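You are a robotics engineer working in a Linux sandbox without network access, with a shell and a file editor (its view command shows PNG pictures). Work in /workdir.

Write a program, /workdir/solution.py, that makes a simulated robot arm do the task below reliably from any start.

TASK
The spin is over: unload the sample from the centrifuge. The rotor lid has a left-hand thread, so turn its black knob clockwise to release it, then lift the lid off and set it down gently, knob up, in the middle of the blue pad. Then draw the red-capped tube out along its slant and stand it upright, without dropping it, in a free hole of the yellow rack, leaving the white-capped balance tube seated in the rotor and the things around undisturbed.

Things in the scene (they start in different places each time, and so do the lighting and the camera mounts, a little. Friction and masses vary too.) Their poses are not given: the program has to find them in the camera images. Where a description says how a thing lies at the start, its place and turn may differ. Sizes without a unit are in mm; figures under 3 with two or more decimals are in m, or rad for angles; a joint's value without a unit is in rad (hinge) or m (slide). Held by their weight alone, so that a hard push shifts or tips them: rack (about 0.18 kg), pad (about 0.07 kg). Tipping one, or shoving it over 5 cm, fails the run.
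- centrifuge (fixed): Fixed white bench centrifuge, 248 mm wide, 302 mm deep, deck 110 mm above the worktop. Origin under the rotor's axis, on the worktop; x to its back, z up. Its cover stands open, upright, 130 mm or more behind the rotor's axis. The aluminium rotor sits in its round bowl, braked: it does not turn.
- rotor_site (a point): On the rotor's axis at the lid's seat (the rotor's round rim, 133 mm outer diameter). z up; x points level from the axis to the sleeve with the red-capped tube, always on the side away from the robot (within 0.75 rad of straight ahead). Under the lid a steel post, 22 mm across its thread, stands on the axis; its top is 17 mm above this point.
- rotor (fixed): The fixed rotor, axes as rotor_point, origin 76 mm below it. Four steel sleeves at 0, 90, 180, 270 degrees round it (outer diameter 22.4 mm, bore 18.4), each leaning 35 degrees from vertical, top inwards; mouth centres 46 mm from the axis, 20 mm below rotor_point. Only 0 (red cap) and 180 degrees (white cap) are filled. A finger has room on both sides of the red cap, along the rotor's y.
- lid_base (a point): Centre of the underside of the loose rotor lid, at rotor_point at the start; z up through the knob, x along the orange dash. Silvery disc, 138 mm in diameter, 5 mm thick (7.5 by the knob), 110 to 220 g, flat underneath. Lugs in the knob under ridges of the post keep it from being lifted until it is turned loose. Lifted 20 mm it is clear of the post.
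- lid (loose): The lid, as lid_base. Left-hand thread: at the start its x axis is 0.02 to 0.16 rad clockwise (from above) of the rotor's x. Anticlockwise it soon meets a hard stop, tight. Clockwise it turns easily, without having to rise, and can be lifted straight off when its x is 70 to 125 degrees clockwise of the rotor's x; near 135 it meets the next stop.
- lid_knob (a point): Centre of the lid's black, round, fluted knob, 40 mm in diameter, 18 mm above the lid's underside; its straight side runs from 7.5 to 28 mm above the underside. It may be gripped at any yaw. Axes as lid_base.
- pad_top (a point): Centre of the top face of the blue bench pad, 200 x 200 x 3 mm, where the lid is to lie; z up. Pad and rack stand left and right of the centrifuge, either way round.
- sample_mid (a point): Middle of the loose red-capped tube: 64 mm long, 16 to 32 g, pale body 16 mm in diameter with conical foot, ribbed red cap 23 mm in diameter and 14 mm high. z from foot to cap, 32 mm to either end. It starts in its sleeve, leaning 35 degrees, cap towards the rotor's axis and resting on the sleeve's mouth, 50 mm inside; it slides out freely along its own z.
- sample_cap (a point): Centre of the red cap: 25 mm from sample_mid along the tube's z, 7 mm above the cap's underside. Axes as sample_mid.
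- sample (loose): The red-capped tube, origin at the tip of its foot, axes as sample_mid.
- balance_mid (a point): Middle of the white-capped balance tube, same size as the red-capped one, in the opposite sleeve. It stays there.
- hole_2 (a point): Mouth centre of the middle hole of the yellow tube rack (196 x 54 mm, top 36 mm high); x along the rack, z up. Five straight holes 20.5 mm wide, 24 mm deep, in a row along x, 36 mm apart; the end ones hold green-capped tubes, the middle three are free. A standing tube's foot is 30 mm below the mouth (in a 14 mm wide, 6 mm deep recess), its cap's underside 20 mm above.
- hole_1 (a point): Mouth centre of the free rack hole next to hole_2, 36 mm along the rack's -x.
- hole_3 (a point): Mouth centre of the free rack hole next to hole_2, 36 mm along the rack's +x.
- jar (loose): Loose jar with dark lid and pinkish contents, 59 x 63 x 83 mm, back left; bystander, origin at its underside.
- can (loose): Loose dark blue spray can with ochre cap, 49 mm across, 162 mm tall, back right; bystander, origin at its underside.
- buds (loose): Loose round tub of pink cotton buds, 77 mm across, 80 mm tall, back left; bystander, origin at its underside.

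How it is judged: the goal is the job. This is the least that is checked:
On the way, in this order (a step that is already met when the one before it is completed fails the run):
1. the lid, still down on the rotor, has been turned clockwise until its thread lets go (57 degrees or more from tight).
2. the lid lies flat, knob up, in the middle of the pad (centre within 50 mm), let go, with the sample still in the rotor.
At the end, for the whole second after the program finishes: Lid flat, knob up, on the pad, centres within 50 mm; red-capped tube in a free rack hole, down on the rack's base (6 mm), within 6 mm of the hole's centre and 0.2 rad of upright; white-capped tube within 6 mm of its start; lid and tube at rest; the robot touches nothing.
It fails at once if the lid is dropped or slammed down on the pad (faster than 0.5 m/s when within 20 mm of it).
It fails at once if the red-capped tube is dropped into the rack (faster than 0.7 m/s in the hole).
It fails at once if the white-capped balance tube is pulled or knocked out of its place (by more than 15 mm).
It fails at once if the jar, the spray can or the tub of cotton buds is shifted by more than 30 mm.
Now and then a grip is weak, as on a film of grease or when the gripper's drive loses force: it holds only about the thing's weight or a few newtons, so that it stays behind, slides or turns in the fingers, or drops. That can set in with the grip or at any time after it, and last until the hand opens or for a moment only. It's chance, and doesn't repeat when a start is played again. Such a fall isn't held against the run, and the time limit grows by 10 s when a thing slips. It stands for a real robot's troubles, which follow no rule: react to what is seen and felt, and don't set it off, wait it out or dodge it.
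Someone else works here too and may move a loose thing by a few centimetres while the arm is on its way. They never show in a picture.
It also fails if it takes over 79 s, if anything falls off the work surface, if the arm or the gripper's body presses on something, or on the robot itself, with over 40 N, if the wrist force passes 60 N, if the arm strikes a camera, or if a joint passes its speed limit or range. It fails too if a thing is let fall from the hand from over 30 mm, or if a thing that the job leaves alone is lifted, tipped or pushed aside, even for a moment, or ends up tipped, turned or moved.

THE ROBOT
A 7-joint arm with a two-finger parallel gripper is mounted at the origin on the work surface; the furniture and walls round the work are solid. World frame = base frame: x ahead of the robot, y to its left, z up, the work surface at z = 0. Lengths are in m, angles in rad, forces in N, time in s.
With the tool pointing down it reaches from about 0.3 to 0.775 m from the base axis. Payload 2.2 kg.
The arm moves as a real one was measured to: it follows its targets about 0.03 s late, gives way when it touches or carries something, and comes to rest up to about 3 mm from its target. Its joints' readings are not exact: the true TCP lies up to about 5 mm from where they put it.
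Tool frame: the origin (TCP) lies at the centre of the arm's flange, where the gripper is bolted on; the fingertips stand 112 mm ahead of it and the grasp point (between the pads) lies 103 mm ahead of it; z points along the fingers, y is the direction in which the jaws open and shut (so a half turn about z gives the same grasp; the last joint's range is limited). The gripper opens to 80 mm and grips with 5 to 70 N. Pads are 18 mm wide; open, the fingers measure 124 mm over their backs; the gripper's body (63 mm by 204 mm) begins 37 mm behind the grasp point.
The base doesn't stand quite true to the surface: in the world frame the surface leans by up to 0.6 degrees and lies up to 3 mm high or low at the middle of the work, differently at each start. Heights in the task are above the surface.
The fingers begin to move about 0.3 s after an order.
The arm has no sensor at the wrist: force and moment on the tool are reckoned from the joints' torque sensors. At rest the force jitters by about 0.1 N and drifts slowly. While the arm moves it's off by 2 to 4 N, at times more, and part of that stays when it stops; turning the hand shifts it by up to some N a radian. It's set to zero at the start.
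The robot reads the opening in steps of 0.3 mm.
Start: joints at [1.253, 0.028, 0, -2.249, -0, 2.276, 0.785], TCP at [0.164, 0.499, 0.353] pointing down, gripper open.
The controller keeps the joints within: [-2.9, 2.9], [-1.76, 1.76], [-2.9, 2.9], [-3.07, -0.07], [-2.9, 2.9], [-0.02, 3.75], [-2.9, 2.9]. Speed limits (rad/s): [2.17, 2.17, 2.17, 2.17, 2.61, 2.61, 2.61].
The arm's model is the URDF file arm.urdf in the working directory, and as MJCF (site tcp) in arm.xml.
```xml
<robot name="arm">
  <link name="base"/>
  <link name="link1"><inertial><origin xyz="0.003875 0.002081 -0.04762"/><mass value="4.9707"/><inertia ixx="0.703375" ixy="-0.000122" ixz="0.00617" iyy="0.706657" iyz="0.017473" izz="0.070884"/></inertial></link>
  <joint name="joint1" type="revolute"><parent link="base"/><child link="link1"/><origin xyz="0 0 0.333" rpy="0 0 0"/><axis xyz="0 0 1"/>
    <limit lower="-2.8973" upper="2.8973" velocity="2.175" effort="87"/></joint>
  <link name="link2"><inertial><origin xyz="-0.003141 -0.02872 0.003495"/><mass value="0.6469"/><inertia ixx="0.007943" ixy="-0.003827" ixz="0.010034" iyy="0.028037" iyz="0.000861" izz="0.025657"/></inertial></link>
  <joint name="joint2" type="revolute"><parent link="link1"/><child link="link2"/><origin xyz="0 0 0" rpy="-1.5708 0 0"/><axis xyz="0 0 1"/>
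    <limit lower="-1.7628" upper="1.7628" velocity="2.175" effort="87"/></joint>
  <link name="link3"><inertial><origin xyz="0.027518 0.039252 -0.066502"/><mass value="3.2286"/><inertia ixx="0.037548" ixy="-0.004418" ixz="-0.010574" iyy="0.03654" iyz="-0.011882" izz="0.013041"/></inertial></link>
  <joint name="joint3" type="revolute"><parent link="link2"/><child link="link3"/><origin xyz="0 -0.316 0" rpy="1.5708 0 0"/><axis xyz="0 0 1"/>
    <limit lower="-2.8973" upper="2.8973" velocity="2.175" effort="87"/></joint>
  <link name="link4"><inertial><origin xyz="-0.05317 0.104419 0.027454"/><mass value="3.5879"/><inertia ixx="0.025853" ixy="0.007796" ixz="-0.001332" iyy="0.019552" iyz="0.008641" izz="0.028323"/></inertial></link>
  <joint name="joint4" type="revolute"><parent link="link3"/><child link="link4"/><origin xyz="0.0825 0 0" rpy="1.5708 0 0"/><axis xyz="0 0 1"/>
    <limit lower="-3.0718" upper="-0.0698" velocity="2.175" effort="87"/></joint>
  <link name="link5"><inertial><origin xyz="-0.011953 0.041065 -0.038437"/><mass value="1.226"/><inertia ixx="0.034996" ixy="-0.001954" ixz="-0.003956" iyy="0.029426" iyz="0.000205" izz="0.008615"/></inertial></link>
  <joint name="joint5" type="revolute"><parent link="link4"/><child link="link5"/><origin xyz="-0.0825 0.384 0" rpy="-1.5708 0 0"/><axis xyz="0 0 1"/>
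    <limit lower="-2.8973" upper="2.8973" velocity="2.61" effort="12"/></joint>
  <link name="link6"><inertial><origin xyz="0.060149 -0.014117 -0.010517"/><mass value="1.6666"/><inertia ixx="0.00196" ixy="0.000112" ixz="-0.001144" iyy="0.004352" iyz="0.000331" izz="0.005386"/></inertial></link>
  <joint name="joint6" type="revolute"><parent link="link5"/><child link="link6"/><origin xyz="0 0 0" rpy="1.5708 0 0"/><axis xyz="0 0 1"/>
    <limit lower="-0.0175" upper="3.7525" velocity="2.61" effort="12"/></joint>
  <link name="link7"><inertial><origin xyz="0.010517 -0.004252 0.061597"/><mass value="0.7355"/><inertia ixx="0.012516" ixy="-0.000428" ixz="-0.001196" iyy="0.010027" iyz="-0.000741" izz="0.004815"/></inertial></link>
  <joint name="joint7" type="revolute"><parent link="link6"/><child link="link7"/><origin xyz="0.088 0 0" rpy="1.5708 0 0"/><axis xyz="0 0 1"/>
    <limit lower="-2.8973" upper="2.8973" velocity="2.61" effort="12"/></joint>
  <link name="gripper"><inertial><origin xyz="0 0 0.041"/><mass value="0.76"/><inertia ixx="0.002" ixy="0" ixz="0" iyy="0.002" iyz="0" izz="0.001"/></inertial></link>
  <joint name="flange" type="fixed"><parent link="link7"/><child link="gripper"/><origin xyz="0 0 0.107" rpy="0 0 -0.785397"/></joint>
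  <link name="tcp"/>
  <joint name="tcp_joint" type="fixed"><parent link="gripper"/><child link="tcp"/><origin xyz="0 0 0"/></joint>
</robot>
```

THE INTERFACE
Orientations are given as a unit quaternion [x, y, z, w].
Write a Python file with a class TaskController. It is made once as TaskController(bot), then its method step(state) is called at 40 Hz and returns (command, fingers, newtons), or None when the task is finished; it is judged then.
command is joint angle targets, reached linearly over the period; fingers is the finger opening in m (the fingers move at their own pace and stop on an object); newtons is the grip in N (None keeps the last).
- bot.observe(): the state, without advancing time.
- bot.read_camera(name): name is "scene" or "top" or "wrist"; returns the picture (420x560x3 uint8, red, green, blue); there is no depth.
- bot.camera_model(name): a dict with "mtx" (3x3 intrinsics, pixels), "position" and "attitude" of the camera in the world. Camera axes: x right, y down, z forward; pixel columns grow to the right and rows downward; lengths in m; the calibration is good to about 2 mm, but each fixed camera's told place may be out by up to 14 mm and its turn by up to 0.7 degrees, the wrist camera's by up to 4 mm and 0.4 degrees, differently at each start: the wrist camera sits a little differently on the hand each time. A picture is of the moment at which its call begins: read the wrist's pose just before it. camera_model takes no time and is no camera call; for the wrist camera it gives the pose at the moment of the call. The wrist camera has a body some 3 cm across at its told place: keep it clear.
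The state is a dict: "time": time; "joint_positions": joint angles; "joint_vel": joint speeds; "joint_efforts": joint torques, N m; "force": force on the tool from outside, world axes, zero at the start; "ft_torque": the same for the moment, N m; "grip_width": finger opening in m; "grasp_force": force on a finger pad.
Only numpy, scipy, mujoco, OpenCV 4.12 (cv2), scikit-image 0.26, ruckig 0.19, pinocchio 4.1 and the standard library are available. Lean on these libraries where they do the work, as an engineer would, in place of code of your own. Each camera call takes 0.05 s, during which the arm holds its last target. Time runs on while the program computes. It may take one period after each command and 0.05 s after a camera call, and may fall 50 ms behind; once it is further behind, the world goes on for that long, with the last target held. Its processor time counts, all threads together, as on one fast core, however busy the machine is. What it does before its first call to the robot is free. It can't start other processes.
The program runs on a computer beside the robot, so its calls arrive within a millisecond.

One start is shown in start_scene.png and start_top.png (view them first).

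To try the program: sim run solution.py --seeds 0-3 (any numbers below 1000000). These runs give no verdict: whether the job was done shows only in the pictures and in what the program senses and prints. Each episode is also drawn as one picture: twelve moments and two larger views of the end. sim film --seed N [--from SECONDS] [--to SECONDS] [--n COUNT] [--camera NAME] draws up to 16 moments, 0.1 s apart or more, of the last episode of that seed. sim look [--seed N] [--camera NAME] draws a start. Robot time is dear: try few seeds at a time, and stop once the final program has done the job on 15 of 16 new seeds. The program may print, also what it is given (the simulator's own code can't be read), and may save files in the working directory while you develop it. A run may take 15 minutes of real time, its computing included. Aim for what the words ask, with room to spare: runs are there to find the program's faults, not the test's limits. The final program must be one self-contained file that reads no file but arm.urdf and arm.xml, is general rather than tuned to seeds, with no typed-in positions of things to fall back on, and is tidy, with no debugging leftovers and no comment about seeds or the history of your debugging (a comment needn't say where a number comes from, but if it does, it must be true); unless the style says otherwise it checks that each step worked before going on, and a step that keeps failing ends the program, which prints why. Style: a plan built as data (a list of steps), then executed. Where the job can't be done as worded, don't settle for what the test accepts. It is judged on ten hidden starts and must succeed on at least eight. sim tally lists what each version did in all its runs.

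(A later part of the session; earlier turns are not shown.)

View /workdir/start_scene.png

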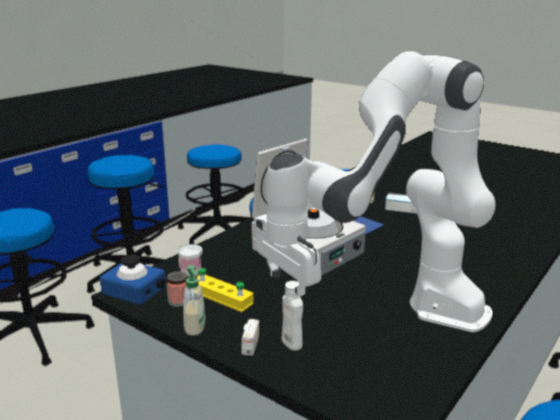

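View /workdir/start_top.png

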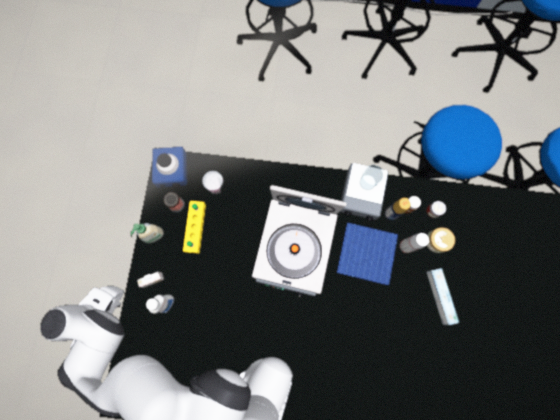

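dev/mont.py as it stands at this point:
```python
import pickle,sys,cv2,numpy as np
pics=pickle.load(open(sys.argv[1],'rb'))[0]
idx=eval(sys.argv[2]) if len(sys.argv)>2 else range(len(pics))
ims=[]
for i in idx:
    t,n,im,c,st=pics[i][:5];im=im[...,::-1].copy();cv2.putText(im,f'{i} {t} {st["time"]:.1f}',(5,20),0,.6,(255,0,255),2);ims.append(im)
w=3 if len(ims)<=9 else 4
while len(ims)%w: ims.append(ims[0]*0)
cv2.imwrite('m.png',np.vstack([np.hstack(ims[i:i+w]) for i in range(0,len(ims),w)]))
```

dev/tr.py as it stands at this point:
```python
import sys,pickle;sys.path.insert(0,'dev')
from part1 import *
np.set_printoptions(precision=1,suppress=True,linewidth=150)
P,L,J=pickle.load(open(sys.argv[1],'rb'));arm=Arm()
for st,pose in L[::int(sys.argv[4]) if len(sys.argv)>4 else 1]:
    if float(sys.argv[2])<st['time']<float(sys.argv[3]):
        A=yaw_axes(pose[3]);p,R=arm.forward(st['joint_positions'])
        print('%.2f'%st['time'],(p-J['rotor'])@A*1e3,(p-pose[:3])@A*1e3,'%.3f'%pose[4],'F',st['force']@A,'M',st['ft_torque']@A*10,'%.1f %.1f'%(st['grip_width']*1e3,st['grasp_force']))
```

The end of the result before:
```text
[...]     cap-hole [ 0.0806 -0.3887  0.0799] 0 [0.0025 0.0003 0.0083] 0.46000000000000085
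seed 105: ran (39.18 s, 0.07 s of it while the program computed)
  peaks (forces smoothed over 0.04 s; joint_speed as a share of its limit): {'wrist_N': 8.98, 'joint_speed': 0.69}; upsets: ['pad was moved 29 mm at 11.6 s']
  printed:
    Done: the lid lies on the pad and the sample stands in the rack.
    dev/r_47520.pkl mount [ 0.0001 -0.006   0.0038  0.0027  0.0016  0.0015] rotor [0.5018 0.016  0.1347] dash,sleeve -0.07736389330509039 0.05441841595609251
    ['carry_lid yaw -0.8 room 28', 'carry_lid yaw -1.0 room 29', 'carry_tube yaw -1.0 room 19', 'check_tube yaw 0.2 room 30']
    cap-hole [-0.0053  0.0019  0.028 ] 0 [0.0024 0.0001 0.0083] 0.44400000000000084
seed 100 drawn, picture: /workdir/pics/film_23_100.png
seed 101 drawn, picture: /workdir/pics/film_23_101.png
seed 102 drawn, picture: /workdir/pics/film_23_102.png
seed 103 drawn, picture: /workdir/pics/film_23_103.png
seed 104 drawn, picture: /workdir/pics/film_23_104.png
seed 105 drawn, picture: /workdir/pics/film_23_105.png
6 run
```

```bash
cd /workdir; python3 - <<'E'
import pickle
o=[]
for f,n,k in(('44127','lift_lid',6),('02251','carry_tube',2),('96320','draw_tube',2),('96320','check_tube',2),('08465','find_lid',4)):
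    o+=[p for p in pickle.load(open(f'dev/r_{f}.pkl','rb'))[0] if p[0]==n][:k]
pickle.dump((o,),open('dev/sel.pkl','wb'))
E
python3 dev/mont.py dev/sel.pkl; python3 dev/tr.py dev/r_44127.pkl 8 10.3 6;python3 dev/tr.py dev/r_44127.pkl 18.3 19.3 6; echo; python3 dev/tr.py dev/r_08465.pkl 10.6 12.3 3
```

View /workdir/m.png

```text
8.01 [-0.2 -0.  19.7] [-0.1 -0.1 -0.4] 0.000 F [0.4 0.1 0.1] M [ 0.  -0.3  0.5] 37.7 50.0
8.16 [-0.3 -0.1 19.7] [-0.2 -0.2 -0.4] 0.000 F [-0.5  1.1  2.2] M [-0.7  0.4 -0. ] 37.7 50.0
8.31 [-0.4 -0.6 19.7] [-0.2 -0.7 -0.4] 0.000 F [ 1.3  0.6 -0.3] M [-0.6 -1.3  0.8] 37.7 50.0
8.46 [-0.3 -0.9 19.7] [-0.1 -1.  -0.4] 0.000 F [-0.2  0.6  0.1] M [-0.6 -0.6  0.1] 37.7 50.0
8.61 [-0.  -0.9 19.7] [ 0.2 -0.9 -0.4] 0.000 F [-1.6  1.9 -0. ] M [ 0.3  0.3 -0.5] 37.7 50.0
8.76 [ 0.2 -0.9 19.7] [ 0.4 -0.9 -0.4] 0.000 F [-1.6  1.3 -0.2] M [ 0.2  0.3 -0.6] 37.7 50.0
8.91 [ 0.4 -0.8 19.7] [ 0.6 -0.7 -0.4] 0.000 F [-1.8  1.6  0. ] M [ 0.4  0.5 -0.9] 37.7 50.0
9.06 [ 0.6 -0.7 19.7] [ 0.7 -0.6 -0.4] 0.000 F [-2.9  1.1  0.1] M [ 0.6  1.4 -1.6] 37.7 50.0
9.21 [ 0.4 -0.5 19.7] [ 0.5 -0.4 -0.4] 0.000 F [-2.4  1.   0.8] M [ 0.6  1.6 -1.2] 37.7 50.0
9.36 [ 0.2 -0.3 19.7] [ 0.3 -0.2 -0.4] 0.000 F [-2.3  0.8  0.8] M [ 0.4  1.5 -1. ] 37.7 50.0
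9.61 [ 0.2 -0.3 19.7] [ 0.3 -0.2 -0.7] 0.000 F [-2.4  0.8  0.7] M [ 0.5  1.4 -0.9] 37.7 50.0
9.76 [ 0.3 -0.2 20. ] [ 0.4 -0.1 -3.1] 0.000 F [-2.6  0.9 -0.6] M [ 0.5  1.6 -1. ] 37.7 50.0
9.91 [ 0.4 -0.1 23.5] [ 0.5  0.  -3.2] 0.000 F [-3.4  0.7 -0.7] M [ 0.6  1.7 -1.3] 37.7 50.0
10.06 [ 0.1 -0.4 27.1] [ 0.2 -0.2 -0.9] 0.000 F [-2.4 -0.  -1.1] M [ 0.4  1.1 -0.8] 37.7 50.0
10.26 [ 0.  -0.4 27.2] [ 0.2 -0.3 -0.9] 0.000 F [-3.  -0.4 -2. ] M [ 0.3  1.3 -0.9] 37.7 50.0
18.46 [ 0.8 -0.4 20.3] [ 0.1 -0.1 -0. ] 0.000 F [-2.4  0.8  1.4] M [ 0.1  1.5 -1. ] 37.7 50.0
18.61 [ 0.8 -0.4 20.3] [ 0.1 -0.1 -1.3] 0.000 F [-2.4  0.9  1.1] M [ 0.1  1.5 -0.8] 37.7 50.0
18.76 [ 1.1 -0.1 21.5] [ 0.3  0.1 -3.8] 0.000 F [-2.9  1.3 -0.6] M [ 1.   1.6 -1.4] 37.7 50.0
18.91 [ 0.9 -0.3 25.9] [ 0.2  0.  -2. ] 0.000 F [-2.3  0.3 -1.1] M [ 0.5  1.1 -0.8] 37.7 50.0
19.06 [ 0.8 -0.4 27.4] [ 0.1 -0.2 -0.9] 0.000 F [-2.6  0.6 -1.6] M [ 0.7  1.3 -1. ] 37.7 50.0
19.26 [ 0.8 -0.5 27.4] [ 0.  -0.2 -0.9] 0.000 F [-2.4  0.7 -1.8] M [ 0.9  1.  -1. ] 37.7 50.0

10.66 [ 0.2  0.3 47.5] [ 0.3  0.3 -3.5] 0.000 F [-1.5 -1.9 -2.2] M [-1.7  3.3 -3.7] 37.7 50.0
10.73 [-0.3 -0.  53.6] [-0.2  0.   1.6] 0.000 F [-1.6 -2.  -0.8] M [-2.5  3.3 -3.6] 38.3 19.0
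10.86 [-0.9 -0.5 52.4] [-0.6 -0.5  0.4] 0.000 F [-1.2 -1.7 -2.1] M [-1.7  2.4 -2.1] 36.2 16.4
10.93 [-0.9 -0.3 51.2] [ 2.1 -0.9 -0.8] 0.000 F [-0.3 -1.7 -1. ] M [-2.   0.9 -2. ] 21.2 0.0
11.01 [-2.4  0.4 51.3] [ 8.9 -1.8 -0.7] 0.000 F [ 0.6 -1.5 -0.3] M [-1.5  0.7 -2.6] 6.6 0.0
11.08 [-10.3   2.5  51. ] [15.6 -2.8 -1. ] 0.000 F [ 1.  -2.9 -0.6] M [-4.   0.3 -3.5] 1.3 0.0
11.16 [-26.7   6.9  50.8] [20.  -2.7 -1.2] 0.000 F [ 1.5 -3.6 -0.2] M [-6.1 -1.2 -3. ] 0.5 0.0
11.23 [-50.7  13.1  51.1] [23.  -2.2 -0.9] 0.000 F [ 1.4 -1.6 -0.8] M [-1.5 -1.3 -1.2] 0.5 0.0
11.31 [-80.7  20.   51.6] [24.5 -1.9 -0.4] 0.000 F [ 0.7 -1.5  0.2] M [-2.7 -0.6 -1.9] 0.5 0.0
11.38 [-114.4   27.3   51.9] [23.2 -1.7 -0.1] 0.000 F [-1.3 -1.6  0.5] M [-3.8  2.  -3.4] 0.5 0.0
11.46 [-148.9   34.4   52. ] [21.2 -1.5  0. ] 0.000 F [-0.8 -2.6 -0.1] M [-4.2  0.9 -2.3] 0.5 0.0
11.53 [-182.   41.   52.] [20.6 -1.9  0. ] 0.000 F [-1.2 -1.9 -0. ] M [-3.   1.7 -2.6] 0.5 0.0
11.61 [-214.    47.4   51.8] [20.7 -2.5 -0.2] 0.000 F [ 0.3 -2.2 -0.1] M [-3.6 -1.  -0.8] 0.5 0.0
11.68 [-245.6   54.1   51.8] [17.9 -2.2 -0.2] 0.000 F [-1.6 -1.6 -1.2] M [-1.   3.4 -3.2] 0.5 0.0
11.76 [-274.8   60.3   51.9] [11.5 -1.1 -0.1] 0.000 F [-2.1 -0.9  0. ] M [-1.4  2.1 -1.3] 0.5 0.0
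11.83 [-297.5   64.9   52.1] [ 5.5 -0.2  0.1] 0.000 F [-4.3 -1.6  0.4] M [-3.7  5.4 -4.2] 0.5 0.0
11.91 [-311.6   67.6   52.1] [1.7 0.2 0.1] 0.000 F [-3.7 -2.7 -1.5] M [-2.6  6.  -4.6] 0.5 0.0
11.98 [-318.3   68.9   51.8] [-0.7  0.5 -0.2] 0.000 F [-0.5 -2.1 -1.4] M [-1.7  0.3 -0.3] 0.5 0.0
12.06 [-319.9   69.3   51.7] [-1.7  0.8 -0.3] 0.000 F [-1.3 -2.4 -1. ] M [-3.3  1.9 -2.4] 0.5 0.0
12.13 [-318.8   68.8   51.7] [-0.6  0.3 -0.3] 0.000 F [-1.1 -3.2 -0.1] M [-5.4  2.1 -3.8] 0.5 0.0
12.21 [-318.1   68.6   51.7] [ 0.1  0.  -0.3] 0.000 F [-0.7 -2.9 -0.5] M [-4.1  1.6 -3.2] 0.5 0.0
12.28 [-318.1   68.5   51.7] [ 0.1  0.  -0.3] 0.000 F [-1.  -2.7 -0.9] M [-3.8  2.4 -3.5] 0.5 0.0
```

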